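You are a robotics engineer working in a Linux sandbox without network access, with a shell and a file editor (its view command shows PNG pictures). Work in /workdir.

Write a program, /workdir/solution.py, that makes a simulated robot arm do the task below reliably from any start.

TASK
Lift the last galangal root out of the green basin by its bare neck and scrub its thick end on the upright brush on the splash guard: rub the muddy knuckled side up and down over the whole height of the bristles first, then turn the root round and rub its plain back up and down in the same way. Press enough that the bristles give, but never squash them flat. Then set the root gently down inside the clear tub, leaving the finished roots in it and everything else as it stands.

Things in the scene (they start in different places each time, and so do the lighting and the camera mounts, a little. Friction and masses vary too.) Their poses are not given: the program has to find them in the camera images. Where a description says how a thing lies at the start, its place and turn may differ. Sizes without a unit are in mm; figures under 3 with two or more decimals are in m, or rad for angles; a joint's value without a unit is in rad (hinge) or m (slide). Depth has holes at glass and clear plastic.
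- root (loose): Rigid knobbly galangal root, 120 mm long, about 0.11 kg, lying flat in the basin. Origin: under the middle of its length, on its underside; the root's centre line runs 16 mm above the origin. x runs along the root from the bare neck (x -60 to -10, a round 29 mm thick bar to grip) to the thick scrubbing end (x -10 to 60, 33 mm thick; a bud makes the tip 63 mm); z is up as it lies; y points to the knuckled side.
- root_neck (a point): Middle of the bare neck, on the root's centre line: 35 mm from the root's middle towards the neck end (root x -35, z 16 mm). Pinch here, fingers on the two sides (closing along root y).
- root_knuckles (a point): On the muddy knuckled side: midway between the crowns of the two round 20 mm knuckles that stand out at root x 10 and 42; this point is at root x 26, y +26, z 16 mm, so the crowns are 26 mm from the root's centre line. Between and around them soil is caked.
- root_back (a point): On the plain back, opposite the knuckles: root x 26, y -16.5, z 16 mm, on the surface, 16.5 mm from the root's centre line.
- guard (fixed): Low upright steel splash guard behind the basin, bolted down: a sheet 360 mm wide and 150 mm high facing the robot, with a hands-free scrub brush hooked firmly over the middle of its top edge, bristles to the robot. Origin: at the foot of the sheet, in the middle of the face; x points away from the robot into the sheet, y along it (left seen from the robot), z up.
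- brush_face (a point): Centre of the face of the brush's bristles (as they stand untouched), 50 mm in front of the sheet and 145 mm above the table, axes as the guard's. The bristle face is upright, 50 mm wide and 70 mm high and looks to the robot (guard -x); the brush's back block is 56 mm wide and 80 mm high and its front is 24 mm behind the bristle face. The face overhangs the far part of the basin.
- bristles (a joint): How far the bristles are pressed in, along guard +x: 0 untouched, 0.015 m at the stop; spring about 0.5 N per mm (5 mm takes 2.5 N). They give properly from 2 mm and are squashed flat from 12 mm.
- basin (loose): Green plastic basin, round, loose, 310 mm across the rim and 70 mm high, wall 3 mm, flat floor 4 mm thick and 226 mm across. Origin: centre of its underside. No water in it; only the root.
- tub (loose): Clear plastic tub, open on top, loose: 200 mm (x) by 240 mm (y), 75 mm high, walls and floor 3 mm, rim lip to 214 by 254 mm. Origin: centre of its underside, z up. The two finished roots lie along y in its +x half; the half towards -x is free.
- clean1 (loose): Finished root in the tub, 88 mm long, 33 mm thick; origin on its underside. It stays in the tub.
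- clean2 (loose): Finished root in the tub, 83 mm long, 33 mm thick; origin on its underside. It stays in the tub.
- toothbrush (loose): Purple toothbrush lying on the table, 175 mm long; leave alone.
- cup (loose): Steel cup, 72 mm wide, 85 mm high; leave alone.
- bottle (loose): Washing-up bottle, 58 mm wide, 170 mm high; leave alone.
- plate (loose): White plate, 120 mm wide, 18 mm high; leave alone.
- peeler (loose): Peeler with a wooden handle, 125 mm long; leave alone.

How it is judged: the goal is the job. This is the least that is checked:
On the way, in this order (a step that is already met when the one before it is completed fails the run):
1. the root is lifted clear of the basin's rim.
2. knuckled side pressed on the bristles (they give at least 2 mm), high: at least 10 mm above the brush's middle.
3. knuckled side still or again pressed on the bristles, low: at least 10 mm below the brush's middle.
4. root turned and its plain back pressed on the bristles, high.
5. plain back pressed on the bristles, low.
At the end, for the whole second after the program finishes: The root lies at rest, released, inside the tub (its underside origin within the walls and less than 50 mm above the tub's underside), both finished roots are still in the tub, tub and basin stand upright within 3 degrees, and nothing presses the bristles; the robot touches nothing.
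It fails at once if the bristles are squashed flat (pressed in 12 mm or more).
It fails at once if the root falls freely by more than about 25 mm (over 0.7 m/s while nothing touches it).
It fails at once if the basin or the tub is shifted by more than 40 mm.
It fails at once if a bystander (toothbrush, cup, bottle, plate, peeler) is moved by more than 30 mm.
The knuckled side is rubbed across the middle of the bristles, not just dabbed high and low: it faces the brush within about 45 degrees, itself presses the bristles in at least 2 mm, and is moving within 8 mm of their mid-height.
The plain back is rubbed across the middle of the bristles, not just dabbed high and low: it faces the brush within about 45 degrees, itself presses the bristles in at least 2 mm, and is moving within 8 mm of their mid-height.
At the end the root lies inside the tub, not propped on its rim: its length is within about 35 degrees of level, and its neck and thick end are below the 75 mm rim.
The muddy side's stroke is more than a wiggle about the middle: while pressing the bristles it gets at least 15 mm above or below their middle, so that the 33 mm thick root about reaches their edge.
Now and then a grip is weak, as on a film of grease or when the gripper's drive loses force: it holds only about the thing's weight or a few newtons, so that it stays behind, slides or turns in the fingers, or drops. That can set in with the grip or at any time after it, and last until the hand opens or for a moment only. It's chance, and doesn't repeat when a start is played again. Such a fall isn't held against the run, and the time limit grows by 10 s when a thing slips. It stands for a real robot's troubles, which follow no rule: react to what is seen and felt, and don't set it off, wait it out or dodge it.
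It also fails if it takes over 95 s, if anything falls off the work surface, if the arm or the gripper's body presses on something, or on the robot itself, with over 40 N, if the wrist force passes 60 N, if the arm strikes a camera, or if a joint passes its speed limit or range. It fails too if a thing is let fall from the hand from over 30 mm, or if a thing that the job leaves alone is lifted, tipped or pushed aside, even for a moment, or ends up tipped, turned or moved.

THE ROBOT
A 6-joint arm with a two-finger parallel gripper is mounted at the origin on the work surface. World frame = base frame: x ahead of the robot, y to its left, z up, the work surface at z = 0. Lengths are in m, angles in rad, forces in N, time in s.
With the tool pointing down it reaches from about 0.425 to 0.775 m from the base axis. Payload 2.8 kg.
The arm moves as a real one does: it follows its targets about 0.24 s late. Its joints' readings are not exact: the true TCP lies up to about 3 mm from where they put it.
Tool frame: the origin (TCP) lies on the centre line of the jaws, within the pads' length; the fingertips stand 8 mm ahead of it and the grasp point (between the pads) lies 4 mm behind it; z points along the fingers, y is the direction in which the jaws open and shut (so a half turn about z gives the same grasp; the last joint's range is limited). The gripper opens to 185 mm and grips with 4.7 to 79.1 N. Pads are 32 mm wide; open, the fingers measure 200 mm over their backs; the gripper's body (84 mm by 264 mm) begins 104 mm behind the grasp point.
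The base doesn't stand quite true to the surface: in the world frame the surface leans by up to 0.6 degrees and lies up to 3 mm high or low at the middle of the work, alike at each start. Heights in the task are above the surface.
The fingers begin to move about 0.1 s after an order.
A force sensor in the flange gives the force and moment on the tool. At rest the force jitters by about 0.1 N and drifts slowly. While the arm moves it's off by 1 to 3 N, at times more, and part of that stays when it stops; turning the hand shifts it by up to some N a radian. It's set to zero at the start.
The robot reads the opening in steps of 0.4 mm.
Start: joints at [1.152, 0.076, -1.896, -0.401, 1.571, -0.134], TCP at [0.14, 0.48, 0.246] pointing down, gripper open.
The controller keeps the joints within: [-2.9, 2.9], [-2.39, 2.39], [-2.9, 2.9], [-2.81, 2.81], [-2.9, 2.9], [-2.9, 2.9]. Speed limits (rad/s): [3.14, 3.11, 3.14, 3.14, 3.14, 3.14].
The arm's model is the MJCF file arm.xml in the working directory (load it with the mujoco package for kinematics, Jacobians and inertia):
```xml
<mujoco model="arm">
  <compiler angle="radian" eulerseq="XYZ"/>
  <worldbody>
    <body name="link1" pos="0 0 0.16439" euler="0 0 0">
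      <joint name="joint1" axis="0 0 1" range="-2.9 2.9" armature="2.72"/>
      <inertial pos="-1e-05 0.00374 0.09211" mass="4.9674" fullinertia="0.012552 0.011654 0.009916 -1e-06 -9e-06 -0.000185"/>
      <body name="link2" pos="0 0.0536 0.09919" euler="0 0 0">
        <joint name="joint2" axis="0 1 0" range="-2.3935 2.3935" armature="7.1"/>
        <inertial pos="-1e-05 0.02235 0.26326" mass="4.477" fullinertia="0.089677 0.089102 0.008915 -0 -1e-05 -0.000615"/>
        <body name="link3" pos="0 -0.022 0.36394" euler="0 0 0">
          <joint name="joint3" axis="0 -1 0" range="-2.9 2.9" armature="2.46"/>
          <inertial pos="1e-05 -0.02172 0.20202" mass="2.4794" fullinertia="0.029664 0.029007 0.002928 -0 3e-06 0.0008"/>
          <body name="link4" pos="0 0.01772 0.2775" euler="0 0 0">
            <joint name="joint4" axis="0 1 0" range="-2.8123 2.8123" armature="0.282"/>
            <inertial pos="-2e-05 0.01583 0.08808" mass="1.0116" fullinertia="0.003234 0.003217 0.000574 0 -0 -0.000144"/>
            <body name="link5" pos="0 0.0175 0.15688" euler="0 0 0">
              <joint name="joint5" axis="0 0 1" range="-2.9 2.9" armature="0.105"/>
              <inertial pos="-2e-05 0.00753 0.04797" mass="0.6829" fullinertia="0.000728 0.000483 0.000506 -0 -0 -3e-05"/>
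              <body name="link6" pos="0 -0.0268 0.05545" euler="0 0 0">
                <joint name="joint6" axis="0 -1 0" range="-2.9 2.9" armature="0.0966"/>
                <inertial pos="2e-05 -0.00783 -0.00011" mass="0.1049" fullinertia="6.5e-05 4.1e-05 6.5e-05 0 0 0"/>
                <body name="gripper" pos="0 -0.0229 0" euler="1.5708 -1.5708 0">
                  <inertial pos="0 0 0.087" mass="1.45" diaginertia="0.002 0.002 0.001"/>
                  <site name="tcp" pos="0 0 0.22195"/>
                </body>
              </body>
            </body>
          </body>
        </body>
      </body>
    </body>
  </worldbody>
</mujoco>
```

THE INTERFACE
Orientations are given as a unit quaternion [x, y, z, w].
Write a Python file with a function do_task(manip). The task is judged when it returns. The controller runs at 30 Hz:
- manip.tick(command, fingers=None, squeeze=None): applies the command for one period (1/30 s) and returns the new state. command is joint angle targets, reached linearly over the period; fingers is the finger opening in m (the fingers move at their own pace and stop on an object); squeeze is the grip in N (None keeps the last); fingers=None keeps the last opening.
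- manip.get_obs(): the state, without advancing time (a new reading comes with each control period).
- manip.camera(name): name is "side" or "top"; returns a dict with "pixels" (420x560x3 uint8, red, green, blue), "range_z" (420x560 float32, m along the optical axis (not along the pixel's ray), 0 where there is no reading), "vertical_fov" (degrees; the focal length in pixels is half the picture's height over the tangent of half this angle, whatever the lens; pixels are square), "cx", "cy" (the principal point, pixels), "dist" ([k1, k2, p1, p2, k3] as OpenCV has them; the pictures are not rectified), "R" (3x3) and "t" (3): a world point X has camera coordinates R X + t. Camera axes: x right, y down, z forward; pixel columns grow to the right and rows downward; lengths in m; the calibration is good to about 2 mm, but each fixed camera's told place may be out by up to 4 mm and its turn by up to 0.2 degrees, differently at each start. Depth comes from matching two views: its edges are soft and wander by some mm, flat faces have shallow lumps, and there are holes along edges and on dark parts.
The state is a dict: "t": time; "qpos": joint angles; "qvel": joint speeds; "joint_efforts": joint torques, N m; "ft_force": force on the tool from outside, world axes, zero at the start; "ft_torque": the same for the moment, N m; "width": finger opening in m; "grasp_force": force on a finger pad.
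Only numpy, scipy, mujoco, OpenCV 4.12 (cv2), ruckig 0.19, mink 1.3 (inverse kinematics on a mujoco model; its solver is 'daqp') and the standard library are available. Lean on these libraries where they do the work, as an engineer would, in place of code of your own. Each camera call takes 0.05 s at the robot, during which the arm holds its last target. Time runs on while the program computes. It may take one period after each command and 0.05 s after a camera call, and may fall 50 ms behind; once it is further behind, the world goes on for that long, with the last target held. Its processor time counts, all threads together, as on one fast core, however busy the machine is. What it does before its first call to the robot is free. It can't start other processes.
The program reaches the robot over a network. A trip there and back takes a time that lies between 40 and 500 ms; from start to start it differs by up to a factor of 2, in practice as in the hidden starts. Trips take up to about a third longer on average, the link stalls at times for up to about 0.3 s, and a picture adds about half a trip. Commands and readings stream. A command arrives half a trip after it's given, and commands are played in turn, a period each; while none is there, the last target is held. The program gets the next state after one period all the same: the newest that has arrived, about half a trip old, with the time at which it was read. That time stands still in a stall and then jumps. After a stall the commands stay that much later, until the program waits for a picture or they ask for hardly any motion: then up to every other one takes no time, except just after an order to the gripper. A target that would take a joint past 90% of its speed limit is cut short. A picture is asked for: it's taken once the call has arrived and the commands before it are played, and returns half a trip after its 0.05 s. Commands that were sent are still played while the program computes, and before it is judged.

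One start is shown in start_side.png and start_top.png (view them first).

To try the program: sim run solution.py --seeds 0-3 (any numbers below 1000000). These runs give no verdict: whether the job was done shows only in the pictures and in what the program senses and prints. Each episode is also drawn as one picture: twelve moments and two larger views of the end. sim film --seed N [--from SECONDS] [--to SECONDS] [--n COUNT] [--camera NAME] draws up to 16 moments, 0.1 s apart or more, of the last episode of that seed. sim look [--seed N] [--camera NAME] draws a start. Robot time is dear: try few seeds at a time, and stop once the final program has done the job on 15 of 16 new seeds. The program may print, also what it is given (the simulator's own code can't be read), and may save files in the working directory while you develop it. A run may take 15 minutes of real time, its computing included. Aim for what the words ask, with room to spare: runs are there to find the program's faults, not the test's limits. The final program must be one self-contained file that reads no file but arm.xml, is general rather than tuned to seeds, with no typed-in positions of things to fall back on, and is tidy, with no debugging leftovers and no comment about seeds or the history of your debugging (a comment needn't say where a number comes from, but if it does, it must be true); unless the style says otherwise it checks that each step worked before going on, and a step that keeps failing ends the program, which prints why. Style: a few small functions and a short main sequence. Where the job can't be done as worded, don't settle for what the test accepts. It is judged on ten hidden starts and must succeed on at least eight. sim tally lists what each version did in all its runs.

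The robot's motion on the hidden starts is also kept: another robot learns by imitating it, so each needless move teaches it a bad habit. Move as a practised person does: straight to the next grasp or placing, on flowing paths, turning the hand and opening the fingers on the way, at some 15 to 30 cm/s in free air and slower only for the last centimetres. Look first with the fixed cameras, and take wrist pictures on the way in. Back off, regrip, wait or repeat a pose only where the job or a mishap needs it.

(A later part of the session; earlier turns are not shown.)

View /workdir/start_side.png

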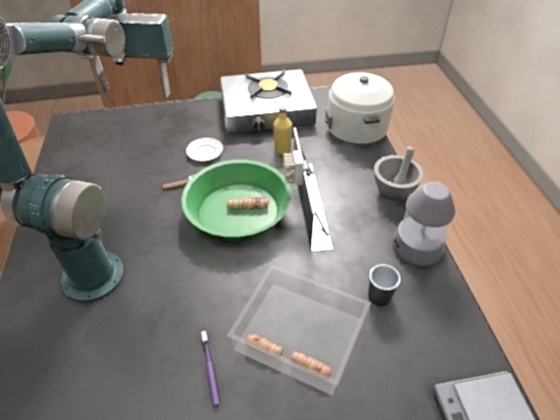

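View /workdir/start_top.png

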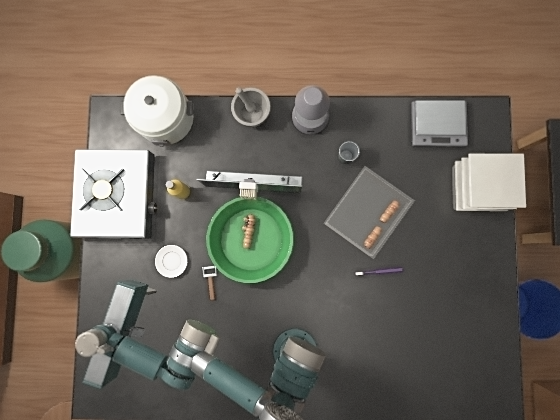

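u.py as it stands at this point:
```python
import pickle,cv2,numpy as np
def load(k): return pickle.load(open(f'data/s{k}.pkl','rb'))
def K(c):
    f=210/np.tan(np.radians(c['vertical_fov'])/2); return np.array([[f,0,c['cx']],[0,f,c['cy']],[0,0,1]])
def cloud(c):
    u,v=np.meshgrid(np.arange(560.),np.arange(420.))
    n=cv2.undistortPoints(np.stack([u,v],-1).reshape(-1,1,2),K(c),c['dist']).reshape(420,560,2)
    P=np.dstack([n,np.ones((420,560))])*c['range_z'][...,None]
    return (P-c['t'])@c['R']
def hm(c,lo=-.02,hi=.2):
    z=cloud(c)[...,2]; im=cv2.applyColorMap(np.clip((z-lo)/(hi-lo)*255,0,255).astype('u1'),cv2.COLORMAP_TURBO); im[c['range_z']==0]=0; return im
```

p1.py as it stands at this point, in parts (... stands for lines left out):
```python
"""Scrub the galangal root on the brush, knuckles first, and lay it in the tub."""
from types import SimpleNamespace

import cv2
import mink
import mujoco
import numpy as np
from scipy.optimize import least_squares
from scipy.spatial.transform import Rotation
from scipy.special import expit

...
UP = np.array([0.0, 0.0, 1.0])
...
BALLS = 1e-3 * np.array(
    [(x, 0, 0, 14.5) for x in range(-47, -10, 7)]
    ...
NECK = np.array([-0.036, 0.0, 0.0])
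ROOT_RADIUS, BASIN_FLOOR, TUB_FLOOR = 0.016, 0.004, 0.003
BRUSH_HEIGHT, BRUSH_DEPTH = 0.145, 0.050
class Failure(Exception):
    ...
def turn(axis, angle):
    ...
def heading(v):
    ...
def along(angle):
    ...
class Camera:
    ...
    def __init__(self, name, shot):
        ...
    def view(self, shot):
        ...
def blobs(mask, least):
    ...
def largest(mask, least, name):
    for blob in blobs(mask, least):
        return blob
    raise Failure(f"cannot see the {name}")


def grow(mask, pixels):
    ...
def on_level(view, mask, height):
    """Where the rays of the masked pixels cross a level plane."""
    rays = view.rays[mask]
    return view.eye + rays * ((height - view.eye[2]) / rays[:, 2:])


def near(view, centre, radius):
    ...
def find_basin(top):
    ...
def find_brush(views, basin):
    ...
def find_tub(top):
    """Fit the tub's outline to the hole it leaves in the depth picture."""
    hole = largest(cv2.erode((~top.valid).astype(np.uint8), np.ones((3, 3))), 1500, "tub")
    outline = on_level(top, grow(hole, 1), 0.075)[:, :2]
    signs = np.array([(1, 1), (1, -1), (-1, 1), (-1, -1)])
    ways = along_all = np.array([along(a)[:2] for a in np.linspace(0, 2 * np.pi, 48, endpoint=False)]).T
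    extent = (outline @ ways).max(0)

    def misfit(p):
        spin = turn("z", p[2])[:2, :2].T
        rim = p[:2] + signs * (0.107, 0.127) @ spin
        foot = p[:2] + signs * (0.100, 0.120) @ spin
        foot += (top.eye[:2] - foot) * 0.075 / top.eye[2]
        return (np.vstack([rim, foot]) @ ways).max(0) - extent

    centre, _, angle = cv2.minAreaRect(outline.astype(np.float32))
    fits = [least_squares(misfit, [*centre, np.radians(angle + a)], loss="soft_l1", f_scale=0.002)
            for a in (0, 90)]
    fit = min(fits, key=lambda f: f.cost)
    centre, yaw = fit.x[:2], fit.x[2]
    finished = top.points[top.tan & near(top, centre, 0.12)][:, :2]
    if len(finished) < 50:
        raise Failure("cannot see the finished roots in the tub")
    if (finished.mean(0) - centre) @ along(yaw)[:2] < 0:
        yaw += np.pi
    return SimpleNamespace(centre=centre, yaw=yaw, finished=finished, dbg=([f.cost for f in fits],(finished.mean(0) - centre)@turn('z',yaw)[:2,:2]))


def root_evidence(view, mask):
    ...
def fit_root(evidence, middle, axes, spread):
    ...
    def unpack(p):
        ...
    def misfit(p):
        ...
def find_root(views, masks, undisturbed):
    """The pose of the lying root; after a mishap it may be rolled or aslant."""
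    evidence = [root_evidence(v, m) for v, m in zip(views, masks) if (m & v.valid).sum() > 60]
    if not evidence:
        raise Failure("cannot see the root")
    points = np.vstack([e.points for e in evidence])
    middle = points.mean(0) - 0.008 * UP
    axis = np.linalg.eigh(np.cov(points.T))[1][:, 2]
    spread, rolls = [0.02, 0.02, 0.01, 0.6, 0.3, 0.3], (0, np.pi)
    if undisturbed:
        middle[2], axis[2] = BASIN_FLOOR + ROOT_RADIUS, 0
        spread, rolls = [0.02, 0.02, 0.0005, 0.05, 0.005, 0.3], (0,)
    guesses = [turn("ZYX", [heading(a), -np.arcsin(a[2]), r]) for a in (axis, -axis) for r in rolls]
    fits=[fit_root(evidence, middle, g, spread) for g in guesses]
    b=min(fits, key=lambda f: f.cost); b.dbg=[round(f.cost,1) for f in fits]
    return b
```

```bash
cd /workdir; cat > solution.py <<'E'
"""Scrub the galangal root on the brush, knuckles first, and lay it in the tub.

Heights are measured from the work surface. A hand pose is (x, y, z, yaw, pitch, roll) of the
grasp point, with the hand's z towards the wrist and its y across the jaws.
"""
from itertools import product
from types import SimpleNamespace

import cv2
import mink
import mujoco
import numpy as np
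from ruckig import InputParameter, Ruckig, Trajectory
from scipy.optimize import least_squares
from scipy.spatial.transform import Rotation
from scipy.special import expit

cv2.setNumThreads(1)
UP = np.array([0.0, 0.0, 1.0])
RATE, TRIES = 30, 4

# The root, from the middle of its centre line. BALLS (x, y, z, radius) fill its shape;
# each of SIDES is the centre and radius of what meets the bristles, and its sign along y.
BALLS = 1e-3 * np.array([(x, 0, 0, 14.5) for x in range(-47, -10, 7)]
                        + [(x, 0, 0, 16.5) for x in range(2, 46, 7)]
                        + [(53, 0, 0, 10), (10, 16, 0, 10), (42, 16, 0, 10)])
MIDDLE, NECK = np.zeros(3), np.array([-0.035, 0.0, 0.0])
SIDES = {"knuckles": (np.array([0.027, 0.016, 0.0]), 0.010, 1),
         "back": (np.array([0.027, 0.0, 0.0]), 0.0165, -1)}
ROOT_RADIUS, NECK_TO_END = 0.016, 0.082

# The basin, the tub and the brush.
BASIN_FLOOR, BASIN_RIM, TUB_FLOOR, TUB_RIM = 0.004, 0.070, 0.003, 0.075
BRUSH_HEIGHT, BRUSH_DEPTH, BRISTLE_RATE = 0.145, 0.050, 500.0

# The hand. HAND_BOXES (half length, half width, bottom) hold its body, its bracket and its
# open fingers, each with a margin.
GRASP_POINT, FINGERTIP, SENSOR_ARM = 0.004, 0.012, 0.225
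OPENING, FIRM, LIGHT = 0.052, 55.0, 8.0
HAND_BOXES = np.array([(0.050, 0.144, 0.098), (0.075, 0.028, 0.092), (0.019, 0.037, -0.014)])

# The motions.
FAST, BRISK, SLOW, CREEP = 0.26, 0.15, 0.06, 0.025
CARRY_HEIGHT, TURNING_ROOM = 0.185, 0.083
STANDOFF, PRESS, STROKE = 0.018, 0.0062, 0.027


class Failure(Exception):
    """The job cannot go on."""


class Mishap(Exception):
    """A step went wrong and can be tried again."""


def turn(order, angles):
    return Rotation.from_euler(order, angles).as_matrix()


def heading(vector):
    return np.arctan2(vector[1], vector[0])


def along(angle):
    return np.array([np.cos(angle), np.sin(angle), 0.0])


def wrap(angle):
    return (angle + np.pi) % (2 * np.pi) - np.pi


# ------------------------------------------------------------------------------ seeing

class Camera:
    """A fixed camera, levelled on the work surface with its first picture."""

    def __init__(self, manip, name):
        self.manip, self.name = manip, name
        shot = manip.camera(name)
        depth = shot["range_z"]
        rows, cols = depth.shape
        focal = rows / 2 / np.tan(np.radians(shot["vertical_fov"]) / 2)
        lens = np.array([[focal, 0, shot["cx"]], [0, focal, shot["cy"]], [0, 0, 1]])
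        grid = np.dstack(np.meshgrid(np.arange(cols), np.arange(rows))).astype(np.float32)
        flat = cv2.undistortPoints(grid.reshape(-1, 1, 2), lens, shot["dist"])
        self.rays = np.dstack([flat.reshape(rows, cols, 2), np.ones((rows, cols))]) @ shot["R"]
        self.eye = -shot["R"].T @ shot["t"]
        table = (self.eye + self.rays * depth[..., None])[depth > 0][::7]
        table = table[(abs(table[:, 2]) < 0.025) & (np.hypot(*table[:, :2].T) < 0.8)]
        for _ in range(4):
            basis = np.c_[table[:, :2], np.ones(len(table))]
            plane = np.linalg.lstsq(basis, table[:, 2], rcond=None)[0]
            error = table[:, 2] - basis @ plane
            table = table[abs(error) < 2.5 * error.std()]
        self.slope = plane[:2]
        self.rays[..., 2] -= self.rays[..., :2] @ self.slope
        self.eye[2] -= self.eye[:2] @ self.slope + plane[2]
        self.first = self.look(shot)

    def look(self, shot=None):
        """Points and colours per pixel; redness is above 0 on a root and below 0 on green."""
        shot = shot or self.manip.camera(self.name)
        red, green, blue = cv2.split(shot["pixels"].astype(np.float32))
        redness = (red - green) / (red + green + 20)
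        return SimpleNamespace(
            eye=self.eye, rays=self.rays, valid=shot["range_z"] > 0, redness=redness,
            tan=(redness > 0.035) & (green > blue - 5),
            points=self.eye + self.rays * shot["range_z"][..., None])


def largest(mask, least, name):
    """The largest connected part of a mask, which must have at least so many pixels."""
    _, labels, stats, _ = cv2.connectedComponentsWithStats(mask.astype(np.uint8), connectivity=4)
    areas = stats[1:, cv2.CC_STAT_AREA]
    if areas.max(initial=0) < least:
        raise Failure(f"cannot see the {name}")
    return labels == areas.argmax() + 1


def grow(mask, pixels):
    return cv2.dilate(mask.astype(np.uint8), np.ones((2 * pixels + 1,) * 2, np.uint8)) > 0


def near(view, centre, radius):
    offset = view.points[..., :len(centre)] - centre
    return view.valid & (np.einsum("ijk,ijk->ij", offset, offset) < radius ** 2)


def between(view, low, high):
    return view.valid & (view.points[..., 2] > low) & (view.points[..., 2] < high)


def on_level(view, mask, height):
    """Where the rays of the masked pixels cross a level plane."""
    rays = view.rays[mask]
    return (view.eye + rays * ((height - view.eye[2]) / rays[:, 2:]))[:, :2]


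def find_basin(top):
    green = largest((top.redness < -0.08) & between(top, -0.02, 0.1), 1500, "basin")
    return np.array(cv2.minEnclosingCircle(on_level(top, green, BASIN_RIM).astype(np.float32))[0])


def find_brush(views, basin):
    """The centre of the bristle face and the guard's axes."""
    blocks, sheets = [], []
    for view in views:
        block = largest(near(view, basin, 0.25) & between(view, 0.165, 0.2), 100, "brush")
        blocks.append(view.points[block])
        middle = blocks[-1].mean(0)[:2]
        sheets.append(view.points[near(view, middle, 0.17) & ~near(view, middle, 0.06)
                                  & between(view, 0.095, 0.15)])
    sheet, yaw = np.vstack(sheets), heading(middle - basin)
    for band in (0.06, 0.025, 0.012):
        depth = sheet @ along(yaw)
        inliers = sheet[abs(depth - np.median(depth)) < band]
        normal = np.linalg.eigh(np.cov(inliers[:, :2].T))[1][:, 0]
        yaw = heading(normal * np.sign(normal @ along(yaw)[:2]))
    axes = turn("z", yaw)
    edges = [np.percentile(block @ axes[:, 1], (3, 97)) for block in blocks]
    face = axes @ (np.median(inliers @ axes[:, 0]) - BRUSH_DEPTH, np.mean(edges), BRUSH_HEIGHT)
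    return SimpleNamespace(face=face, yaw=yaw, inward=axes[:, 0], across=axes[:, 1])


def find_tub(top):
    """Fit the tub's outline to the hole it leaves in the depth picture."""
    hole = largest(~grow(top.valid, 1), 1500, "tub")
    outline = on_level(top, grow(hole, 1), TUB_RIM)
    corners = np.array(list(product((1, -1), repeat=2)))
    ways = np.array([along(a)[:2] for a in np.linspace(0, 2 * np.pi, 48, endpoint=False)]).T
    extent = (outline @ ways).max(0)

    def misfit(p):
        spin = turn("z", p[2])[:2, :2].T
        rim = p[:2] + corners * (0.107, 0.127) @ spin
        foot = p[:2] + corners * (0.100, 0.120) @ spin
        foot += (top.eye[:2] - foot) * TUB_RIM / top.eye[2]
        return (np.vstack([rim, foot]) @ ways).max(0) - extent

    centre, _, angle = cv2.minAreaRect(outline.astype(np.float32))
    fit = min((least_squares(misfit, [*centre, np.radians(angle + a)], loss="soft_l1",
                             f_scale=0.002) for a in (0, 90)), key=lambda f: f.cost)
    centre, yaw = fit.x[:2], fit.x[2]
    finished = top.points[top.tan & near(top, centre, 0.12)][:, :2]
    if len(finished) < 50:
        raise Failure("cannot see the finished roots in the tub")
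    if (finished.mean(0) - centre) @ along(yaw)[:2] < 0:
        yaw += np.pi
    return SimpleNamespace(centre=centre, yaw=yaw, axes=turn("z", yaw)[:2, :2])


def root_evidence(view, mask):
    """The rays around the root's pixels, how far the root covers each, and its points."""
    smooth, window = cv2.blur(view.redness, (3, 3)), np.ones((7, 7))
    ground = np.minimum(cv2.erode(smooth, window), 0)
    skin = np.maximum(cv2.dilate(smooth, window), 0.05)
    cover = np.clip((view.redness - ground) / (skin - ground), 0, 1) * grow(mask, 3)
    points = view.points[mask]
    patch = grow(mask, 5) & ~between(view, points[:, 2].max() + 0.005, np.inf)
    rays = view.rays[patch]
    return SimpleNamespace(eye=view.eye, rays=rays / np.linalg.norm(rays, axis=1)[:, None],
                           cover=cover[patch], points=points[::3])


def fit_root(evidence, middle, axes, doubt):
    """Refine a root pose, given the doubt in its place and turn; the cameras may disagree."""
    doubt = np.r_[doubt, 0.002, 0.002, 0.002]

    def unpack(p):
        p = p * doubt
        return middle + p[:3], axes @ Rotation.from_rotvec(p[3:6]).as_matrix(), p[6:]

    def misfit(p):
        place, spin, disagreement = unpack(p)
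        errors = [0.5 * p]
        for seen, sign in zip(evidence, (1, -1)):
            balls = place + sign * disagreement + BALLS[:, :3] @ spin.T
            sight = balls - seen.eye
            miss = np.sqrt(np.maximum((sight ** 2).sum(1) - (seen.rays @ sight.T) ** 2, 0))
            errors.append(expit(-(miss - BALLS[:, 3]).min(1) / 0.002) - seen.cover)
            gap = np.linalg.norm(seen.points[:, None] - balls, axis=2) - BALLS[:, 3]
            errors.append(gap.min(1) / 0.025)
        return np.concatenate(errors)

    fit = least_squares(misfit, np.zeros(9), ftol=2e-3, max_nfev=20)
    place, spin, _ = unpack(fit.x)
    return SimpleNamespace(middle=place, axes=spin, cost=fit.cost)


def find_root(views, masks, undisturbed):
    """The pose of the lying root; after a mishap it may be rolled over or aslant."""
    evidence = [root_evidence(view, mask) for view, mask in zip(views, masks) if mask.sum() > 60]
    if not evidence:
        raise Failure("cannot see the root")
    points = np.vstack([seen.points for seen in evidence])
    middle = points.mean(0) - ROOT_RADIUS / 2 * UP
    axis = np.linalg.eigh(np.cov(points.T))[1][:, 2]
    doubt, rolls = [0.02, 0.02, 0.01, 0.15, 0.3, 0.3], (0, np.pi)
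    if undisturbed:
        middle[2], axis[2] = BASIN_FLOOR + ROOT_RADIUS, 0
        doubt, rolls = [0.02, 0.02, 0.0005, 0.02, 0.005, 0.3], (0,)
    guesses = [turn("ZYX", [heading(a), -np.arcsin(a[2]), roll])
               for a in (axis, -axis) for roll in rolls]
    return min((fit_root(evidence, middle, g, doubt) for g in guesses), key=lambda f: f.cost)


def find_obstacles(top, basin, tub):
    """Points on all that the hand must keep clear of."""
    wall = [(*(basin + (0.113 + 0.042 * s) * along(a)[:2]), BASIN_FLOOR + 0.066 * s)
            for a in np.linspace(0, 2 * np.pi, 90) for s in np.linspace(0, 1, 10)]
    grid = np.array(list(product(np.linspace(-1, 1, 25), repeat=2)))
    edge = tub.centre + grid[abs(grid).max(1) == 1] * (0.097, 0.117) @ tub.axes.T
    sides = [(*xy, z) for xy in edge for z in (0.025, 0.05, TUB_RIM)]
    tall = between(top, 0.08, 0.25) & (near(top, basin, 0.32) | near(top, tub.centre, 0.28))
    return np.vstack([wall, sides, top.points[tall]])


def survey(manip):
    cameras = [Camera(manip, "top"), Camera(manip, "side")]
    top, _ = views = [camera.first for camera in cameras]
    basin, tub = find_basin(top), find_tub(top)
    masks = [v.tan & near(v, basin, 0.13) & between(v, -0.01, 0.06) for v in views]
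    slope, centre = np.mean([c.slope for c in cameras], axis=0), (basin + tub.centre) / 2
    return SimpleNamespace(
        cameras=cameras, basin=basin, tub=tub, brush=find_brush(views, basin),
        root=find_root(views, masks, True), obstacles=find_obstacles(top, basin, tub),
        others=[grow(v.tan & ~near(v, basin, 0.15) & v.valid, 2) for v in views],
        surface=lambda place: UP * (slope @ (place[:2] - centre)))


def in_tub(tub, places):
    return (abs((places[..., :2] - tub.centre) @ tub.axes) < (0.097, 0.117)).all(-1)


# ------------------------------------------------------------------------------ moving

def progress(change, speed):
    """A jerk-limited ramp from 0 to 1 for a change of pose, one value per control period."""
    length, angle = np.linalg.norm(change[:3]), np.linalg.norm(change[3:])
    ask, ramp = InputParameter(1), Trajectory(1)
    ask.target_position = [1.0]
    ask.max_velocity = [1 / max(length / speed, angle / 1.9, 1e-3)]
    ask.max_acceleration = [1 / max(length / 0.8, angle / 5.0, 1e-3)]
    ask.max_jerk = [6 * ask.max_acceleration[0]]
    Ruckig(1).calculate(ask, ramp)
    times = np.linspace(0, ramp.duration, int(ramp.duration * RATE) + 2)[1:]
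    return np.array([ramp.at_time(t)[0][0] for t in times])


def hand_axes(pose):
    return turn("ZYX", pose[3:])


def shifted(pose, offset):
    return pose + np.r_[offset, 0, 0, 0]


def twist(pose):
    """Roughly how far the last joint is from the middle of its range."""
    return pose[3] - heading(pose) + 0.13


def make_pose(place, axes):
    """A hand pose, its yaw wound to lie within the last joint's range."""
    pose = np.r_[place, Rotation.from_matrix(axes).as_euler("ZYX")]
    pose[3] += wrap(twist(pose)) - twist(pose)
    return pose


class Arm:
    """Streams hand poses to the robot, and watches the grip and the wrist force meanwhile."""

    def __init__(self, manip, model, surface):
        self.manip, self.surface = manip, surface
        self.goal, self.actual = mink.Configuration(model), mink.Configuration(model)
        self.task = mink.FrameTask("tcp", "site", position_cost=1.0, orientation_cost=0.3)
        self.limits = [mink.ConfigurationLimit(model)]
        self.state = manip.get_obs()
        self.goal.update(self.state["qpos"])
        self.pose = self.measured()
        self.grip_width = None
        self.wary = True

    def measured(self):
        self.actual.update(self.state["qpos"])
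        tcp = self.actual.get_transform_frame_to_world("tcp", "site")
        axes = tcp.rotation().as_matrix() @ turn("x", np.pi)
        place = tcp.translation() + GRASP_POINT * axes[:, 2]
        return make_pose(place - self.surface(place), axes)

    def tick(self, pose=None, fingers=None, squeeze=None):
        if pose is not None:
            self.pose, axes = pose, hand_axes(pose)
            self.task.set_target(mink.SE3.from_rotation_and_translation(
                mink.SO3.from_matrix(axes @ turn("x", np.pi)),
                pose[:3] + self.surface(pose) - GRASP_POINT * axes[:, 2]))
            for _ in range(2):
                step = mink.solve_ik(self.goal, [self.task], 1.0, "daqp", 1e-8, limits=self.limits)
                self.goal.integrate_inplace(step, 1.0)
        state = self.state = self.manip.tick(self.goal.q, fingers, squeeze)
        if self.wary and np.linalg.norm(state["ft_force"]) > 38:
            self.pose = self.measured()
            raise Mishap("the hand ran into something")
        if self.grip_width and (abs(state["width"] - self.grip_width) > 0.002
                                or state["grasp_force"] < 0.4 * FIRM):
            raise Mishap("the grip gave way")

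    def path(self, *legs, pivot=MIDDLE):
        """Poses through legs of (pose, speed, seconds of overlap with the leg before).

        The hand turns about the pivot, a point in its own frame.
        """
        start = last = shifted(self.pose, hand_axes(self.pose) @ pivot)
        steps = np.zeros((0, 6))
        for pose, speed, overlap in legs:
            change = shifted(pose, hand_axes(pose) @ pivot) - last
            ramp = progress(change, speed)
            first = max(len(steps) - int(overlap * RATE), len(steps) - len(ramp), 0)
            steps = np.pad(steps, ((0, first + len(ramp) - len(steps)), (0, 0)))
            steps[first:] += np.outer(np.diff(ramp, prepend=0), change)
            last = last + change
        for pose in start + np.cumsum(steps, axis=0):
            yield shifted(pose, -hand_axes(pose) @ pivot)

    def move(self, *legs, pivot=MIDDLE, fingers=None, squeeze=None):
        for pose in self.path(*legs, pivot=pivot):
            self.tick(pose, fingers, squeeze)

    def until(self, done, seconds, fingers=None, squeeze=None):
        """Hold the pose until done() is true, and say whether it was in time."""
        for _ in range(int(seconds * RATE)):
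            self.tick(None, fingers, squeeze)
            if done():
                return True
        return False

    def arrive(self, within):
        return self.until(lambda: np.linalg.norm((self.measured() - self.pose)[:3]) < within, 1.5)


class Hold:
    """How the root sits in the hand: its neck's place and its turn, in the hand's frame."""

    def __init__(self, neck, flip, pitch, roll):
        self.neck, self.flip, self.roll = neck, flip, roll
        self.axes = turn("ZYX", [flip, pitch, roll])
        self.middle = neck - self.axes @ NECK

    def pose(self, point, place, yaw):
        """The hand pose that puts a point of the level root at a place."""
        root_axes = turn("ZYX", [yaw, 0, self.roll])
        axes = root_axes @ self.axes.T
        return make_pose(place - root_axes @ point - axes @ self.middle, axes)

    def facing(self, side, brush):
        """The root's heading when the given side faces the brush."""
        return brush.yaw - SIDES[side][2] * np.sign(np.cos(self.roll)) * np.pi / 2


def clearance(scene, place, axes):
    """The room left around the hand, as it comes in along its own axis."""
    points = (scene.obstacles - place) @ axes
    points = points[(points[:, :2] ** 2).sum(1) < 0.17 ** 2]
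    reach = np.c_[abs(points[:, :2]), -points[:, 2]]
    return min((reach - box * (1, 1, -1)).max(1).min(initial=0.02) for box in HAND_BOXES)


def plan_grasp(scene, root, start, side):
    """The most upright grasp on the neck that clears the brush and all else."""
    neck, yaw = root.middle + root.axes @ NECK, heading(root.axes[:, 0])
    tilts = sorted(product(range(0, 36, 5), range(-12, 13, 4), range(-12, 13, 6)),
                   key=lambda t: t[0] + 1.5 * abs(t[1]) + 2 * abs(t[2]))
    options = []
    for lean, roll, skew in np.radians(tilts):
        axes = turn("ZXY", [yaw + skew, roll, -lean])
        lowest = abs(axes[2]) @ (0.016, OPENING / 2 + 0.008, FINGERTIP)
        place = neck + turn("ZX", [yaw + skew, roll])[:, 2] * max(lowest - 0.011, 0.004)
        options.append((clearance(scene, place, axes), place, axes))
        if options[-1][0] >= 0:
            break
    room, place, axes = max(options, key=lambda option: option[0])
    if room < -0.015:
        raise Failure("the hand has no room to reach the root's neck")
    _, pitch, roll = Rotation.from_matrix(axes.T @ root.axes).as_euler("ZYX")
    grasps = []
    for flip in (0, np.pi):
        pose = make_pose(place, axes @ turn("z", flip))
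        hold = Hold((neck - place) @ hand_axes(pose), flip, pitch, roll)
        next_yaw = hold.facing(side, scene.brush) if side else yaw
        effort = (0.5 * abs(twist(pose) - twist(start))
                  + abs(twist(hold.pose(NECK, place, next_yaw)) - twist(pose)))
        grasps.append((effort + 10 * (abs(twist(pose)) > 2.4), pose, hold))
    return min(grasps, key=lambda grasp: grasp[0])[1:]


def plan_rest(scene, hold, spot, yaws, start):
    """The hand pose for laying the root at a spot: with room, and with the least turning."""
    def effort(pose):
        cramped = max(-clearance(scene, pose[:3], hand_axes(pose)), 0)
        return abs(twist(pose) - twist(start)) + 300 * cramped + 10 * (abs(twist(pose)) > 2.4)

    return min((hold.pose(MIDDLE, spot, yaw) for yaw in yaws), key=effort)


def raised(pose, height):
    """The pose drawn back along the fingers to a height."""
    axis = hand_axes(pose)[:, 2]
    return shifted(pose, axis * max(height - pose[2], 0) / axis[2])


# ------------------------------------------------------------------------------ the job

def see_droop(arm, scene, hold):
    """How far the held root's thick end has sunk, as an angle about the jaws."""
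    ends = np.zeros((0, 3))
    for camera in reversed(scene.cameras):
        view = camera.look()
        arm.state = arm.manip.get_obs()
        pose = arm.measured()
        neck = pose[:3] + hand_axes(pose) @ hold.neck
        mask = view.tan & (view.redness > 0.06) & near(view, neck, 0.125)
        rays = view.rays[mask] / np.linalg.norm(view.rays[mask], axis=1)[:, None]
        points = (view.points[mask] + 0.010 * rays - neck) @ turn("z", pose[3] + hold.flip)
        far = (abs(points[:, 1]) < 0.03) & (np.hypot(points[:, 0], points[:, 2]) > 0.05)
        ends = np.vstack([ends, points[far]])
        if len(ends) >= 60:
            break
    return np.median(np.arctan2(-ends[:, 2], ends[:, 0])) if len(ends) >= 20 else 0.0


def check_hold(arm, scene, hold):
    droop = see_droop(arm, scene, hold)
    if abs(droop) > np.radians(12):
        raise Mishap(f"the root turned in the fingers by {np.degrees(droop):.0f} degrees")


def grip(arm, pose):
    arm.move((raised(pose, pose[2] + 0.12), FAST, 0), (pose, BRISK, 0.45), fingers=OPENING)
    arm.arrive(0.004)
    gripped = arm.until(lambda: arm.state["grasp_force"] > 0.8 * FIRM, 1.5, 0.0, FIRM)
    if not (gripped and 0.025 < arm.state["width"] < 0.037):
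        arm.until(lambda: arm.state["width"] > OPENING - 0.004, 1.5, OPENING)
        raise Mishap("the fingers got no firm grip on the neck")
    arm.grip_width = arm.state["width"]


def way_out(arm, scene, hold):
    """The first leg with the root in hand: up from where it lay, or back from the brush."""
    if arm.pose[2] < 0.1:
        return raised(arm.pose, 0.135), 0.2, 0
    gap = (scene.brush.face - arm.pose[:3] - hand_axes(arm.pose) @ hold.middle)
    backing = max(TURNING_ROOM - gap @ scene.brush.inward, 0) * (np.linalg.norm(gap) < 0.15)
    return shifted(arm.pose, -backing * scene.brush.inward), 0.2, 0


def press_in(arm, brush, start):
    """Feel for the bristles and press them in; returns a gauge of how far they give.

    The wrist's moment is the measure, being much steadier than its force.
    """
    idle, travel, settled = [], 0.0, 0

    def give():
        moment = arm.state["ft_torque"] @ brush.across - np.median(idle)
        return moment / SENSOR_ARM / BRISTLE_RATE

    for _ in range(6 * RATE):
        reached = (arm.measured() - start)[:3] @ brush.inward
        if reached < 0.003 or not idle:
            idle.append(arm.state["ft_torque"] @ brush.across)
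        aim = reached + PRESS - (give() if reached > 0.003 else 0)
        travel += np.clip(aim - travel, -CREEP / RATE, CREEP / RATE)
        if travel > STANDOFF + PRESS + 0.010:
            break
        arm.tick(shifted(start, travel * brush.inward))
        settled = settled + 1 if give() > 0.4 * PRESS else 0
        if settled >= 4:
            return give
    raise Mishap("the root did not meet the bristles")


def rub(arm, brush, give):
    """Two strokes down and up from the top, checking that the bristles give all the way."""
    high = arm.pose
    low = shifted(high, -2 * STROKE * UP)
    heights = []
    for pose in arm.path(*[(end, 0.11, 0) for end in (low, high, low, high)]):
        arm.tick(pose)
        if not 0.001 < give() < 0.011:
            raise Mishap(f"the bristles gave {give() * 1000:.1f} mm in a stroke")
        if give() > 0.0025:
            heights.append(arm.measured()[2] - high[2] + STROKE)
    if min(max(heights, default=0), -min(heights, default=0)) < 0.019:
        raise Mishap("the strokes did not cover the bristles")


def scrub(arm, scene, hold, side):
    brush, (point, radius, _) = scene.brush, SIDES[side]
    place = brush.face - (radius + STANDOFF) * brush.inward + STROKE * UP
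    start = hold.pose(point, place, hold.facing(side, brush))
    gap = (brush.face - start[:3] - hand_axes(start) @ hold.middle) @ brush.inward
    turned = shifted(start, (gap - TURNING_ROOM) * brush.inward)
    arm.move(way_out(arm, scene, hold), (turned, FAST, 0.35), (start, BRISK, 0.4),
             pivot=hold.middle)
    check_hold(arm, scene, hold)
    rub(arm, brush, press_in(arm, brush, start))
    check_hold(arm, scene, hold)


def lay_down(arm, scene, hold, spot, yaws):
    """Carry the root to a spot and let go; a drooping root is rolled down over its end."""
    rest = plan_rest(scene, hold, spot + ROOT_RADIUS * UP, yaws, arm.pose)
    out = way_out(arm, scene, hold)
    over = raised(rest, CARRY_HEIGHT)
    arm.grip_width = None
    arm.move(out, (over, FAST, 0.35), pivot=hold.middle)
    droop = see_droop(arm, scene, hold)
    if arm.state["width"] < 0.012:
        raise Mishap("the root fell out of the hand")
    forward = along(rest[3] + hold.flip)
    angles = np.linspace(min(droop, np.pi / 2), 0, 6) if droop > np.radians(12) else [0.0]
    arc = [shifted(rest, NECK_TO_END * ((1 - np.cos(a)) * forward + np.sin(a) * UP)) for a in angles]
    arm.move((shifted(arc[0], 0.02 * UP), 0.2, 0), *[(pose, SLOW, 0.2) for pose in arc],
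             squeeze=LIGHT if len(arc) > 1 else None)
    arm.arrive(0.002)
    if not arm.until(lambda: arm.state["width"] > OPENING - 0.008, 2.0, OPENING):
        raise Failure("the fingers do not open")
    arm.move((raised(rest, CARRY_HEIGHT), FAST, 0))


def lay_in_tub(arm, scene, hold):
    tub = scene.tub
    spot = np.r_[tub.centre + tub.axes @ (-0.030, 0), TUB_FLOOR]
    lay_down(arm, scene, hold, spot, tub.yaw + np.radians([90, -90]))


def seen_in_tub(scene):
    """Whether the side camera shows a root in the free half of the tub."""
    view, tub = scene.cameras[1].look(), scene.tub
    places = on_level(view, view.tan & ~scene.others[1], TUB_FLOOR + ROOT_RADIUS)
    return (abs((places - tub.centre) @ tub.axes - (-0.030, 0)) < (0.04, 0.09)).all(1).sum() > 200


def put_root_down(arm, scene, hold, scrubbed):
    """After a mishap, lay down whatever is still in the hand."""
    arm.grip_width, arm.wary = None, False
    arm.move(way_out(arm, scene, hold))
    arm.wary = True
    if not 0.012 < arm.state["width"] < OPENING - 0.008:
        return
    try:
        if scrubbed:
            lay_in_tub(arm, scene, hold)
        else:
            lay_down(arm, scene, hold, np.r_[scene.basin, BASIN_FLOOR], np.arange(12) * np.pi / 6)
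    except Mishap as mishap:
        print(f"Mishap: {mishap}.")


def look_for_root(arm, scene):
    """Take the empty hand out of the cameras' way and find the root, wherever it lies."""
    aside = np.r_[0.5 * along(heading(scene.basin) + 0.6)[:2], 0.25]
    pose = make_pose(aside, turn("z", heading(aside) + twist(arm.pose) - 0.13))
    arm.move((raised(arm.pose, 0.22), FAST, 0), (pose, FAST, 0.35), fingers=OPENING)
    top, _ = views = [camera.look() for camera in scene.cameras]
    fresh = [v.tan & ~old & between(v, 0, 0.12) for v, old in zip(views, scene.others)]
    centre = top.points[largest(fresh[0], 60, "root")].mean(0)
    return find_root(views, [m & near(v, centre, 0.08) for v, m in zip(views, fresh)], False)


def wash_root(manip, model):
    scene = survey(manip)
    arm = Arm(manip, model, scene.surface)
    root, sides = scene.root, list(SIDES)
    for _ in range(TRIES):
        pose, hold = plan_grasp(scene, root, arm.pose, sides[0] if sides else None)
        try:
            grip(arm, pose)
            while sides:
                scrub(arm, scene, hold, sides[0])
                sides.pop(0)
            lay_in_tub(arm, scene, hold)
            if seen_in_tub(scene):
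                return
        except Mishap as mishap:
            print(f"Mishap: {mishap}.")
            put_root_down(arm, scene, hold, not sides)
        root = look_for_root(arm, scene)
        ends = root.middle + BALLS[:, :3] @ root.axes.T
        if not sides and in_tub(scene.tub, ends).all() and ends[:, 2].max() < 0.055:
            return
    raise Failure(f"the job was not done in {TRIES} tries")


def do_task(manip):
    try:
        wash_root(manip, mujoco.MjModel.from_xml_path("arm.xml"))
        print("Done: the root is scrubbed on both sides and lies in the tub.")
    except Failure as failure:
        print(f"Stopped: {failure}.")
E
cat > devtail.py <<'E'

# ---- dev logging
import pickle, os, sys
LOG=[];PICS=[];INFO={}
_tick=Arm.tick
def tick(self,pose=None,fingers=None,squeeze=None):
    f=sys._getframe(1)
    while f.f_code.co_name in('move','until','arrive','tick'): f=f.f_back
    fingers,squeeze=FAULT(self,f.f_code.co_name,fingers,squeeze)
    try:_tick(self,pose,fingers,squeeze)
    finally: LOG.append(dict(self.state,pose=self.pose.copy(),at=self.measured(),tag=f.f_code.co_name))
Arm.tick=tick
def FAULT(arm,tag,f,s): return f,s
_sd=see_droop
def see_droop(arm,scene,hold):
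    n=len(PICS);d=_sd(arm,scene,hold);print(f" t={arm.state['t']:.1f} droop {np.degrees(d):.1f} pics {len(PICS)-n}");INFO.setdefault('droops',[]).append((n,len(PICS),arm.measured(),dict(vars(hold)),d));return d
_pg=plan_grasp
def plan_grasp(scene,root,start,side):
    INFO['brush']=vars(scene.brush)
    print(' root',np.round(root.middle,3),np.round(Rotation.from_matrix(root.axes).as_euler('ZYX',degrees=True)),'rel basin',np.round((root.middle[:2]-scene.basin)*1e3),'cost',round(root.cost,1))
    p,h=_pg(scene,root,start,side);print('  grasp',np.round(np.degrees(p[3:])),'twist',round(twist(p),2),'room',round(clearance(scene,p[:3],hand_axes(p))*1e3,1));return p,h
_rub=rub
def rub(arm,brush,give):
    G=[]
    def g(): G.append(give());return G[-1]
    s=[l for l in LOG if l['tag']=='scrub'][-1]['pose']
    try:_rub(arm,brush,g)
    finally: print(f"  contact {((arm.pose-s)[:3]@brush.inward-PRESS-STANDOFF)*1e3:.1f} give {min(G)*1e3:.1f} {np.median(G)*1e3:.1f} {max(G)*1e3:.1f}")
class M:
    def __init__(s,m):s.m=m;s.tick=m.tick;s.get_obs=m.get_obs
    def camera(s,n):
        c=s.m.camera(n);PICS.append((n,c));return c
_do=do_task
def do_task(manip):
    try:_do(M(manip))
    finally:
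        os.makedirs('logs',exist_ok=True);k=len(os.listdir('logs'));pickle.dump((LOG,PICS,INFO),open(f'logs/{k}.pkl','wb'));print('log',k)
E
cat > mc.py <<'E'
# offline: grasp planning and path clearance against ideal geometry, real scenes with random root poses
import solution as S, numpy as np, mujoco, time
from solution import *
from u import load
model=mujoco.MjModel.from_xml_path('arm.xml')
class Fake:
    def __init__(s,d): s.d=d; s.q=d['obs']['qpos'].copy(); s.Q=[]
    def camera(s,n): return s.d[n][0]
    def get_obs(s): return dict(s.d['obs'],qpos=s.q,width=.029,grasp_force=55)
    def tick(s,q,f=None,sq=None): s.q=np.array(q); s.Q.append(s.q); return s.get_obs()
S.check_hold=lambda *a:None; S.see_droop=lambda *a:0.
def pi(arm,b,st): arm.move((shifted(st,(STANDOFF+PRESS)*b.inward),.02,0)); return lambda:.006
S.press_in=pi
rng=np.random.default_rng(0); np.set_printoptions(precision=2,suppress=True,linewidth=200)
for k in range(12):
    d=load(k); t=time.process_time(); sc=survey(Fake(d)); t=time.process_time()-t
    b=sc.brush; A=np.c_[b.inward,b.across,UP]
    blk=np.array(list(product(np.arange(0,.056,.004),np.arange(-.028,.029,.004),np.arange(-.04,.041,.008))))
    sh=np.array(list(product([.05],np.arange(-.18,.181,.006),np.arange(-.07,.006,.005))))
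    G=b.face+np.vstack([blk,sh])@A.T
    oth=sc.obstacles[(np.linalg.norm(sc.obstacles[:,:2]-b.face[:2],axis=1)>.1)&(((sc.obstacles-b.face)@b.inward<.02)|(sc.obstacles[:,2]>.16))]
    O=np.vstack([G,oth])
    for j in range(8):
        r=sc.root if j==0 else SimpleNamespace(middle=np.r_[sc.basin+rng.uniform(-.04,.04,2),.02],axes=turn('z',rng.uniform(-np.pi,np.pi)))
        f=Fake(d); arm=Arm(f,model,sc.surface); P=[]; tk=arm.tick
        def tick(p=None,fi=None,s=None): tk(p,fi,s); P.append(arm.pose)
        arm.tick=tick; t1=time.process_time()
        try: pose,hold=plan_grasp(sc,r,arm.pose,'knuckles')
        except Failure: print(k,j,'NOROOM');continue
        t1=time.process_time()-t1
        grip(arm,pose);n0=len(P)
        for s in SIDES: scrub(arm,sc,hold,s)
        lay_in_tub.__globals__['OPENING']=.03; lay_in_tub(arm,sc,hold); S.OPENING=.052
        body=[];rt=[]
        for i,p in list(enumerate(P))[::2]:
            ax=hand_axes(p);q=(O-p[:3])@ax
            body.append(np.linalg.norm(np.maximum(np.c_[abs(q[:,:2])-(.042,.132),.104-q[:,2]],0),axis=1).min())
            if i>n0 and abs(wrap(2*(p[3]-b.yaw)-np.pi))>.1:
                c=hold.middle+BALLS[::2,:3]@hold.axes.T; qq=q[np.linalg.norm(q,axis=1)<.14]
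                if len(qq): rt.append((np.linalg.norm(qq[:,None]-c,axis=2)-BALLS[::2,3]).min())
        Q=np.array(f.Q)
        print(k,j,'tilt',np.degrees(pose[4:]).round(),'room %.0f body %.0f root %.0f'%(clearance(sc,pose[:3],hand_axes(pose))*1e3,min(body)*1e3,min(rt)*1e3),'q3 %.2f q6 %.2f v %.2f T %.1f cpu %.2f %.2f'%(Q[:,2].min(),abs(Q[:,5]).max(),abs(np.diff(Q,axis=0)).max()*30,len(Q)/30,t,t1))
E
OMP_NUM_THREADS=1 python mc.py
```

```text
0 0 tilt [0. 0.] room 20 body 41 root 22 q3 -2.34 q6 1.85 v 1.79 T 22.5 cpu 0.22 0.00
0 1 tilt [0. 0.] room 7 body 28 root 22 q3 -2.34 q6 1.85 v 1.80 T 22.6 cpu 0.22 0.00
0 2 tilt [0. 0.] room 20 body 41 root 12 q3 -2.34 q6 1.85 v 1.87 T 22.8 cpu 0.22 0.00
0 3 tilt [0. 0.] room 20 body 41 root 23 q3 -2.55 q6 2.04 v 2.04 T 22.8 cpu 0.22 0.00
0 4 tilt [-0. -4.] room 5 body 15 root 22 q3 -2.34 q6 1.85 v 1.90 T 22.7 cpu 0.22 0.00
0 5 tilt [-10.   0.] room 4 body 10 root 23 q3 -2.71 q6 2.11 v 2.22 T 23.9 cpu 0.22 0.00
0 6 tilt [0. 0.] room 9 body 38 root 23 q3 -2.55 q6 2.04 v 2.04 T 22.7 cpu 0.22 0.00
0 7 tilt [0. 0.] room 20 body 41 root 22 q3 -2.34 q6 1.85 v 1.80 T 22.6 cpu 0.22 0.00
1 0 tilt [ 0. 12.] room 8 body 17 root 22 q3 -2.37 q6 1.90 v 1.75 T 23.5 cpu 0.17 0.00
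1 1 tilt [0. 0.] room 16 body 41 root 23 q3 -2.40 q6 1.69 v 2.06 T 23.1 cpu 0.17 0.00
1 2 tilt [0. 0.] room 12 body 41 root 22 q3 -2.17 q6 1.89 v 1.75 T 23.0 cpu 0.17 0.00
1 3 tilt [0. 0.] room 20 body 32 root 23 q3 -2.21 q6 1.69 v 2.06 T 23.3 cpu 0.17 0.00
1 4 tilt [0. 0.] room 2 body 5 root 22 q3 -2.15 q6 1.89 v 1.75 T 22.4 cpu 0.17 0.00
1 5 tilt [-5.  0.] room 2 body 9 root 23 q3 -2.21 q6 1.73 v 2.14 T 22.1 cpu 0.17 0.00
1 6 tilt [0. 0.] room 18 body 41 root 22 q3 -2.16 q6 1.89 v 1.83 T 23.1 cpu 0.17 0.00
1 7 tilt [0. 0.] room 18 body 31 root 23 q3 -2.26 q6 1.69 v 2.06 T 22.1 cpu 0.17 0.00
2 0 tilt [0. 0.] room 20 body 41 root 23 q3 -2.26 q6 1.74 v 2.05 T 22.4 cpu 0.16 0.00
2 1 tilt [0. 0.] room 20 body 41 root 23 q3 -2.26 q6 1.74 v 2.05 T 22.7 cpu 0.16 0.00
2 2 tilt [0. 0.] room 18 body 41 root 23 q3 -2.27 q6 1.74 v 2.05 T 23.7 cpu 0.16 0.00
2 3 tilt [0. 0.] room 6 body 20 root 19 q3 -2.28 q6 1.72 v 1.84 T 23.7 cpu 0.16 0.00
2 4 tilt [0. 0.] room 20 body 37 root 22 q3 -2.18 q6 1.72 v 1.87 T 22.8 cpu 0.16 0.00
2 5 tilt [0. 0.] room 17 body 41 root 23 q3 -2.32 q6 1.74 v 2.10 T 22.9 cpu 0.16 0.00
2 6 tilt [0. 0.] room 0 body 16 root 22 q3 -2.18 q6 1.72 v 1.76 T 23.1 cpu 0.16 0.00
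2 7 tilt [0. 0.] room 20 body 28 root 22 q3 -2.21 q6 1.72 v 1.76 T 22.8 cpu 0.16 0.00
3 0 tilt [0. 0.] room 20 body 41 root 23 q3 -2.48 q6 1.76 v 2.07 T 23.2 cpu 0.16 0.00
3 1 tilt [0. 0.] room 20 body 41 root 23 q3 -2.39 q6 1.76 v 2.12 T 23.6 cpu 0.16 0.00
3 2 tilt [0. 0.] room 8 body 41 root 14 q3 -2.49 q6 1.76 v 2.07 T 22.3 cpu 0.16 0.00
3 3 tilt [0. 0.] room 20 body 41 root 22 q3 -2.35 q6 1.54 v 1.79 T 23.2 cpu 0.16 0.00
3 4 tilt [0. 0.] room 14 body 41 root 23 q3 -2.48 q6 1.76 v 2.07 T 22.7 cpu 0.16 0.00
3 5 tilt [0. 0.] room 20 body 41 root 22 q3 -2.29 q6 1.54 v 1.75 T 23.0 cpu 0.16 0.00
3 6 tilt [20.  0.] room 2 body 8 root 22 q3 -2.15 q6 1.38 v 84.33 T 24.4 cpu 0.16 0.01
3 7 tilt [0. 4.] room 1 body 12 root 22 q3 -2.41 q6 1.54 v 1.77 T 23.7 cpu 0.16 0.00
4 0 tilt [0. 0.] room 20 body 41 root 23 q3 -2.36 q6 2.04 v 2.05 T 23.0 cpu 0.19 0.00
4 1 tilt [0. 0.] room 5 body 19 root 23 q3 -2.36 q6 2.04 v 2.05 T 23.4 cpu 0.19 0.00
4 2 tilt [0. 0.] room 2 body 4 root 20 q3 -2.36 q6 2.04 v 2.08 T 23.7 cpu 0.19 0.00
4 3 tilt [0. 0.] room 0 body 22 root 22 q3 -2.36 q6 1.61 v 1.85 T 22.7 cpu 0.19 0.00
4 4 tilt [0. 0.] room 5 body 37 root 22 q3 -2.36 q6 1.61 v 1.84 T 22.9 cpu 0.19 0.00
4 5 tilt [0. 0.] room 20 body 41 root 12 q3 -2.36 q6 1.61 v 1.84 T 23.0 cpu 0.19 0.00
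4 6 tilt [20.  0.] room 1 body 6 root 22 q3 -2.19 q6 1.45 v 1.65 T 22.3 cpu 0.19 0.02
4 7 tilt [0. 0.] room 7 body 16 root 20 q3 -2.36 q6 1.61 v 1.77 T 21.9 cpu 0.19 0.00
5 0 tilt [0. 0.] room 20 body 41 root 23 q3 -2.25 q6 2.03 v 2.04 T 23.4 cpu 0.18 0.00
5 1 tilt [0. 0.] room 16 body 39 root 22 q3 -2.09 q6 2.10 v 1.79 T 23.3 cpu 0.18 0.00
5 2 tilt [0. 0.] room 8 body 41 root 23 q3 -2.30 q6 2.03 v 2.04 T 23.3 cpu 0.18 0.00
5 3 tilt [0. 0.] room 20 body 41 root 18 q3 -2.08 q6 2.10 v 1.86 T 22.8 cpu 0.18 0.00
5 4 tilt [0. 0.] room 3 body 25 root 22 q3 -2.06 q6 2.10 v 1.79 T 23.4 cpu 0.18 0.00
5 5 tilt [0. 0.] room 20 body 41 root 22 q3 -2.06 q6 2.10 v 1.90 T 22.6 cpu 0.18 0.00
5 6 tilt [0. 0.] room 20 body 41 root 22 q3 -2.09 q6 2.10 v 1.79 T 23.2 cpu 0.18 0.00
5 7 tilt [ 0. -8.] room 2 body 15 root 22 q3 -2.17 q6 2.10 v 1.79 T 22.4 cpu 0.18 0.00
6 0 tilt [0. 0.] room 20 body 41 root 23 q3 -2.29 q6 1.85 v 2.07 T 22.2 cpu 0.20 0.00
6 1 tilt [ 0. -8.] room -3 body 0 root 22 q3 -2.27 q6 1.51 v 1.74 T 22.6 cpu 0.20 0.07
6 2 tilt [0. 0.] room 20 body 41 root 23 q3 -2.43 q6 1.85 v 2.06 T 23.0 cpu 0.20 0.00
6 3 tilt [-5. -0.] room 5 body 10 root 23 q3 -2.29 q6 1.92 v 2.15 T 22.1 cpu 0.20 0.00
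6 4 tilt [0. 0.] room 20 body 41 root 23 q3 -2.37 q6 1.85 v 2.06 T 23.2 cpu 0.20 0.00
6 5 tilt [0. 0.] room 20 body 41 root 23 q3 -2.32 q6 1.85 v 2.10 T 23.1 cpu 0.20 0.00
6 6 tilt [ 29. -14.] room -1 body 3 root 22 q3 -1.99 q6 1.31 v 1.57 T 22.7 cpu 0.20 0.08
6 7 tilt [0. 0.] room 18 body 37 root 22 q3 -2.24 q6 1.52 v 1.83 T 22.6 cpu 0.20 0.00
7 0 tilt [  0. -12.] room 4 body 15 root 22 q3 -2.17 q6 1.80 v 1.79 T 22.3 cpu 0.19 0.01
7 1 tilt [34. 15.] room -11 body 0 root 22 q3 -2.75 q6 1.54 v 84.24 T 24.6 cpu 0.19 0.08
7 2 tilt [0. 0.] room 20 body 41 root 17 q3 -2.17 q6 1.80 v 1.79 T 22.6 cpu 0.19 0.00
7 3 tilt [0. 0.] room 2 body 9 root 23 q3 -2.22 q6 2.00 v 2.05 T 23.7 cpu 0.19 0.00
7 4 NOROOM
7 5 tilt [0. 0.] room 10 body 41 root 23 q3 -2.36 q6 2.00 v 2.05 T 22.5 cpu 0.19 0.00
7 6 tilt [ 0. 12.] room 6 body 24 root 19 q3 -2.36 q6 1.80 v 2.01 T 23.6 cpu 0.19 0.01
7 7 tilt [0. 8.] room 0 body 19 root 22 q3 -2.33 q6 1.80 v 1.79 T 23.4 cpu 0.19 0.00
8 0 tilt [ 0. 12.] room -4 body 0 root 22 q3 -2.39 q6 1.55 v 1.73 T 23.6 cpu 0.19 0.09
8 1 tilt [0. 0.] room 19 body 23 root 23 q3 -2.28 q6 2.15 v 2.07 T 22.5 cpu 0.19 0.00
8 2 tilt [ 29. -14.] room -14 body 0 root 22 q3 -2.07 q6 1.35 v 1.64 T 22.9 cpu 0.19 0.09
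8 3 tilt [-5.  0.] room 7 body 4 root 19 q3 -2.37 q6 2.19 v 2.17 T 23.7 cpu 0.19 0.00
8 4 tilt [-35.  -5.] room 1 body 0 root 11 q3 -2.78 q6 2.14 v 3.73 T 25.0 cpu 0.19 0.04
8 5 tilt [ 0. -4.] room -2 body 0 root 22 q3 -2.26 q6 1.56 v 1.75 T 22.8 cpu 0.19 0.09
8 6 tilt [ 29. -14.] room -3 body 3 root 22 q3 -2.04 q6 1.35 v 1.64 T 22.8 cpu 0.19 0.08
8 7 tilt [0. 0.] room 19 body 41 root 23 q3 -2.46 q6 2.15 v 2.07 T 23.1 cpu 0.19 0.00
9 0 tilt [0. 0.] room 11 body 31 root 20 q3 -2.31 q6 1.61 v 1.77 T 23.7 cpu 0.17 0.00
9 1 tilt [0. 0.] room 20 body 41 root 23 q3 -2.30 q6 1.82 v 2.09 T 23.2 cpu 0.17 0.00
9 2 tilt [0. 0.] room 17 body 41 root 22 q3 -2.15 q6 1.61 v 1.77 T 23.4 cpu 0.17 0.00
9 3 tilt [5. 0.] room 5 body 4 root 16 q3 -2.21 q6 1.57 v 1.73 T 24.2 cpu 0.17 0.00
9 4 tilt [0. 0.] room 1 body 5 root 23 q3 -2.09 q6 1.82 v 2.05 T 22.5 cpu 0.17 0.00
9 5 tilt [ 0. -4.] room 6 body 13 root 22 q3 -2.19 q6 1.61 v 1.77 T 22.5 cpu 0.17 0.00
9 6 tilt [0. 0.] room 10 body 35 root 22 q3 -2.11 q6 1.61 v 1.80 T 23.4 cpu 0.17 0.00
9 7 tilt [0. 0.] room 18 body 32 root 23 q3 -2.33 q6 1.82 v 2.05 T 23.9 cpu 0.17 0.00
10 0 tilt [5. 0.] room 4 body 4 root 22 q3 -2.33 q6 2.16 v 1.70 T 22.2 cpu 0.19 0.00
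10 1 tilt [0. 0.] room 20 body 41 root 22 q3 -2.44 q6 2.19 v 1.74 T 22.8 cpu 0.19 0.00
10 2 tilt [0. 0.] room 20 body 41 root 21 q3 -2.51 q6 1.77 v 2.10 T 22.7 cpu 0.19 0.00
10 3 tilt [0. 4.] room 5 body 8 root 22 q3 -2.32 q6 2.18 v 1.74 T 23.4 cpu 0.19 0.01
10 4 tilt [ 29. -14.] room -7 body 0 root 17 q3 -2.11 q6 2.07 v 1.51 T 22.6 cpu 0.19 0.07
10 5 tilt [0. 0.] room 7 body 21 root 22 q3 -2.52 q6 2.19 v 1.74 T 23.6 cpu 0.19 0.00
10 6 tilt [ 34. -15.] room -3 body 1 root 16 q3 -2.12 q6 2.06 v 1.46 T 22.7 cpu 0.19 0.08
10 7 tilt [0. 0.] room 2 body 8 root 23 q3 -2.46 q6 1.77 v 2.10 T 23.9 cpu 0.19 0.00
11 0 tilt [0. 0.] room 20 body 38 root 22 q3 -2.23 q6 1.66 v 1.77 T 22.3 cpu 0.20 0.00
11 1 tilt [ 0. 12.] room 10 body 24 root 22 q3 -2.45 q6 1.66 v 1.85 T 23.7 cpu 0.20 0.01
11 2 tilt [0. 0.] room 20 body 39 root 22 q3 -2.23 q6 1.66 v 1.77 T 22.4 cpu 0.20 0.00
11 3 tilt [0. 0.] room 7 body 41 root 22 q3 -2.14 q6 1.66 v 1.79 T 23.2 cpu 0.20 0.00
11 4 tilt [0. 0.] room 7 body 24 root 13 q3 -2.24 q6 1.66 v 1.84 T 23.6 cpu 0.20 0.00
11 5 tilt [0. 0.] room 20 body 41 root 23 q3 -2.30 q6 2.30 v 2.05 T 23.4 cpu 0.20 0.00
11 6 tilt [0. 0.] room 1 body 8 root 22 q3 -2.10 q6 1.66 v 1.91 T 22.8 cpu 0.20 0.00
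11 7 tilt [0. 0.] room 20 body 35 root 23 q3 -2.17 q6 2.30 v 2.05 T 22.5 cpu 0.20 0.00
```

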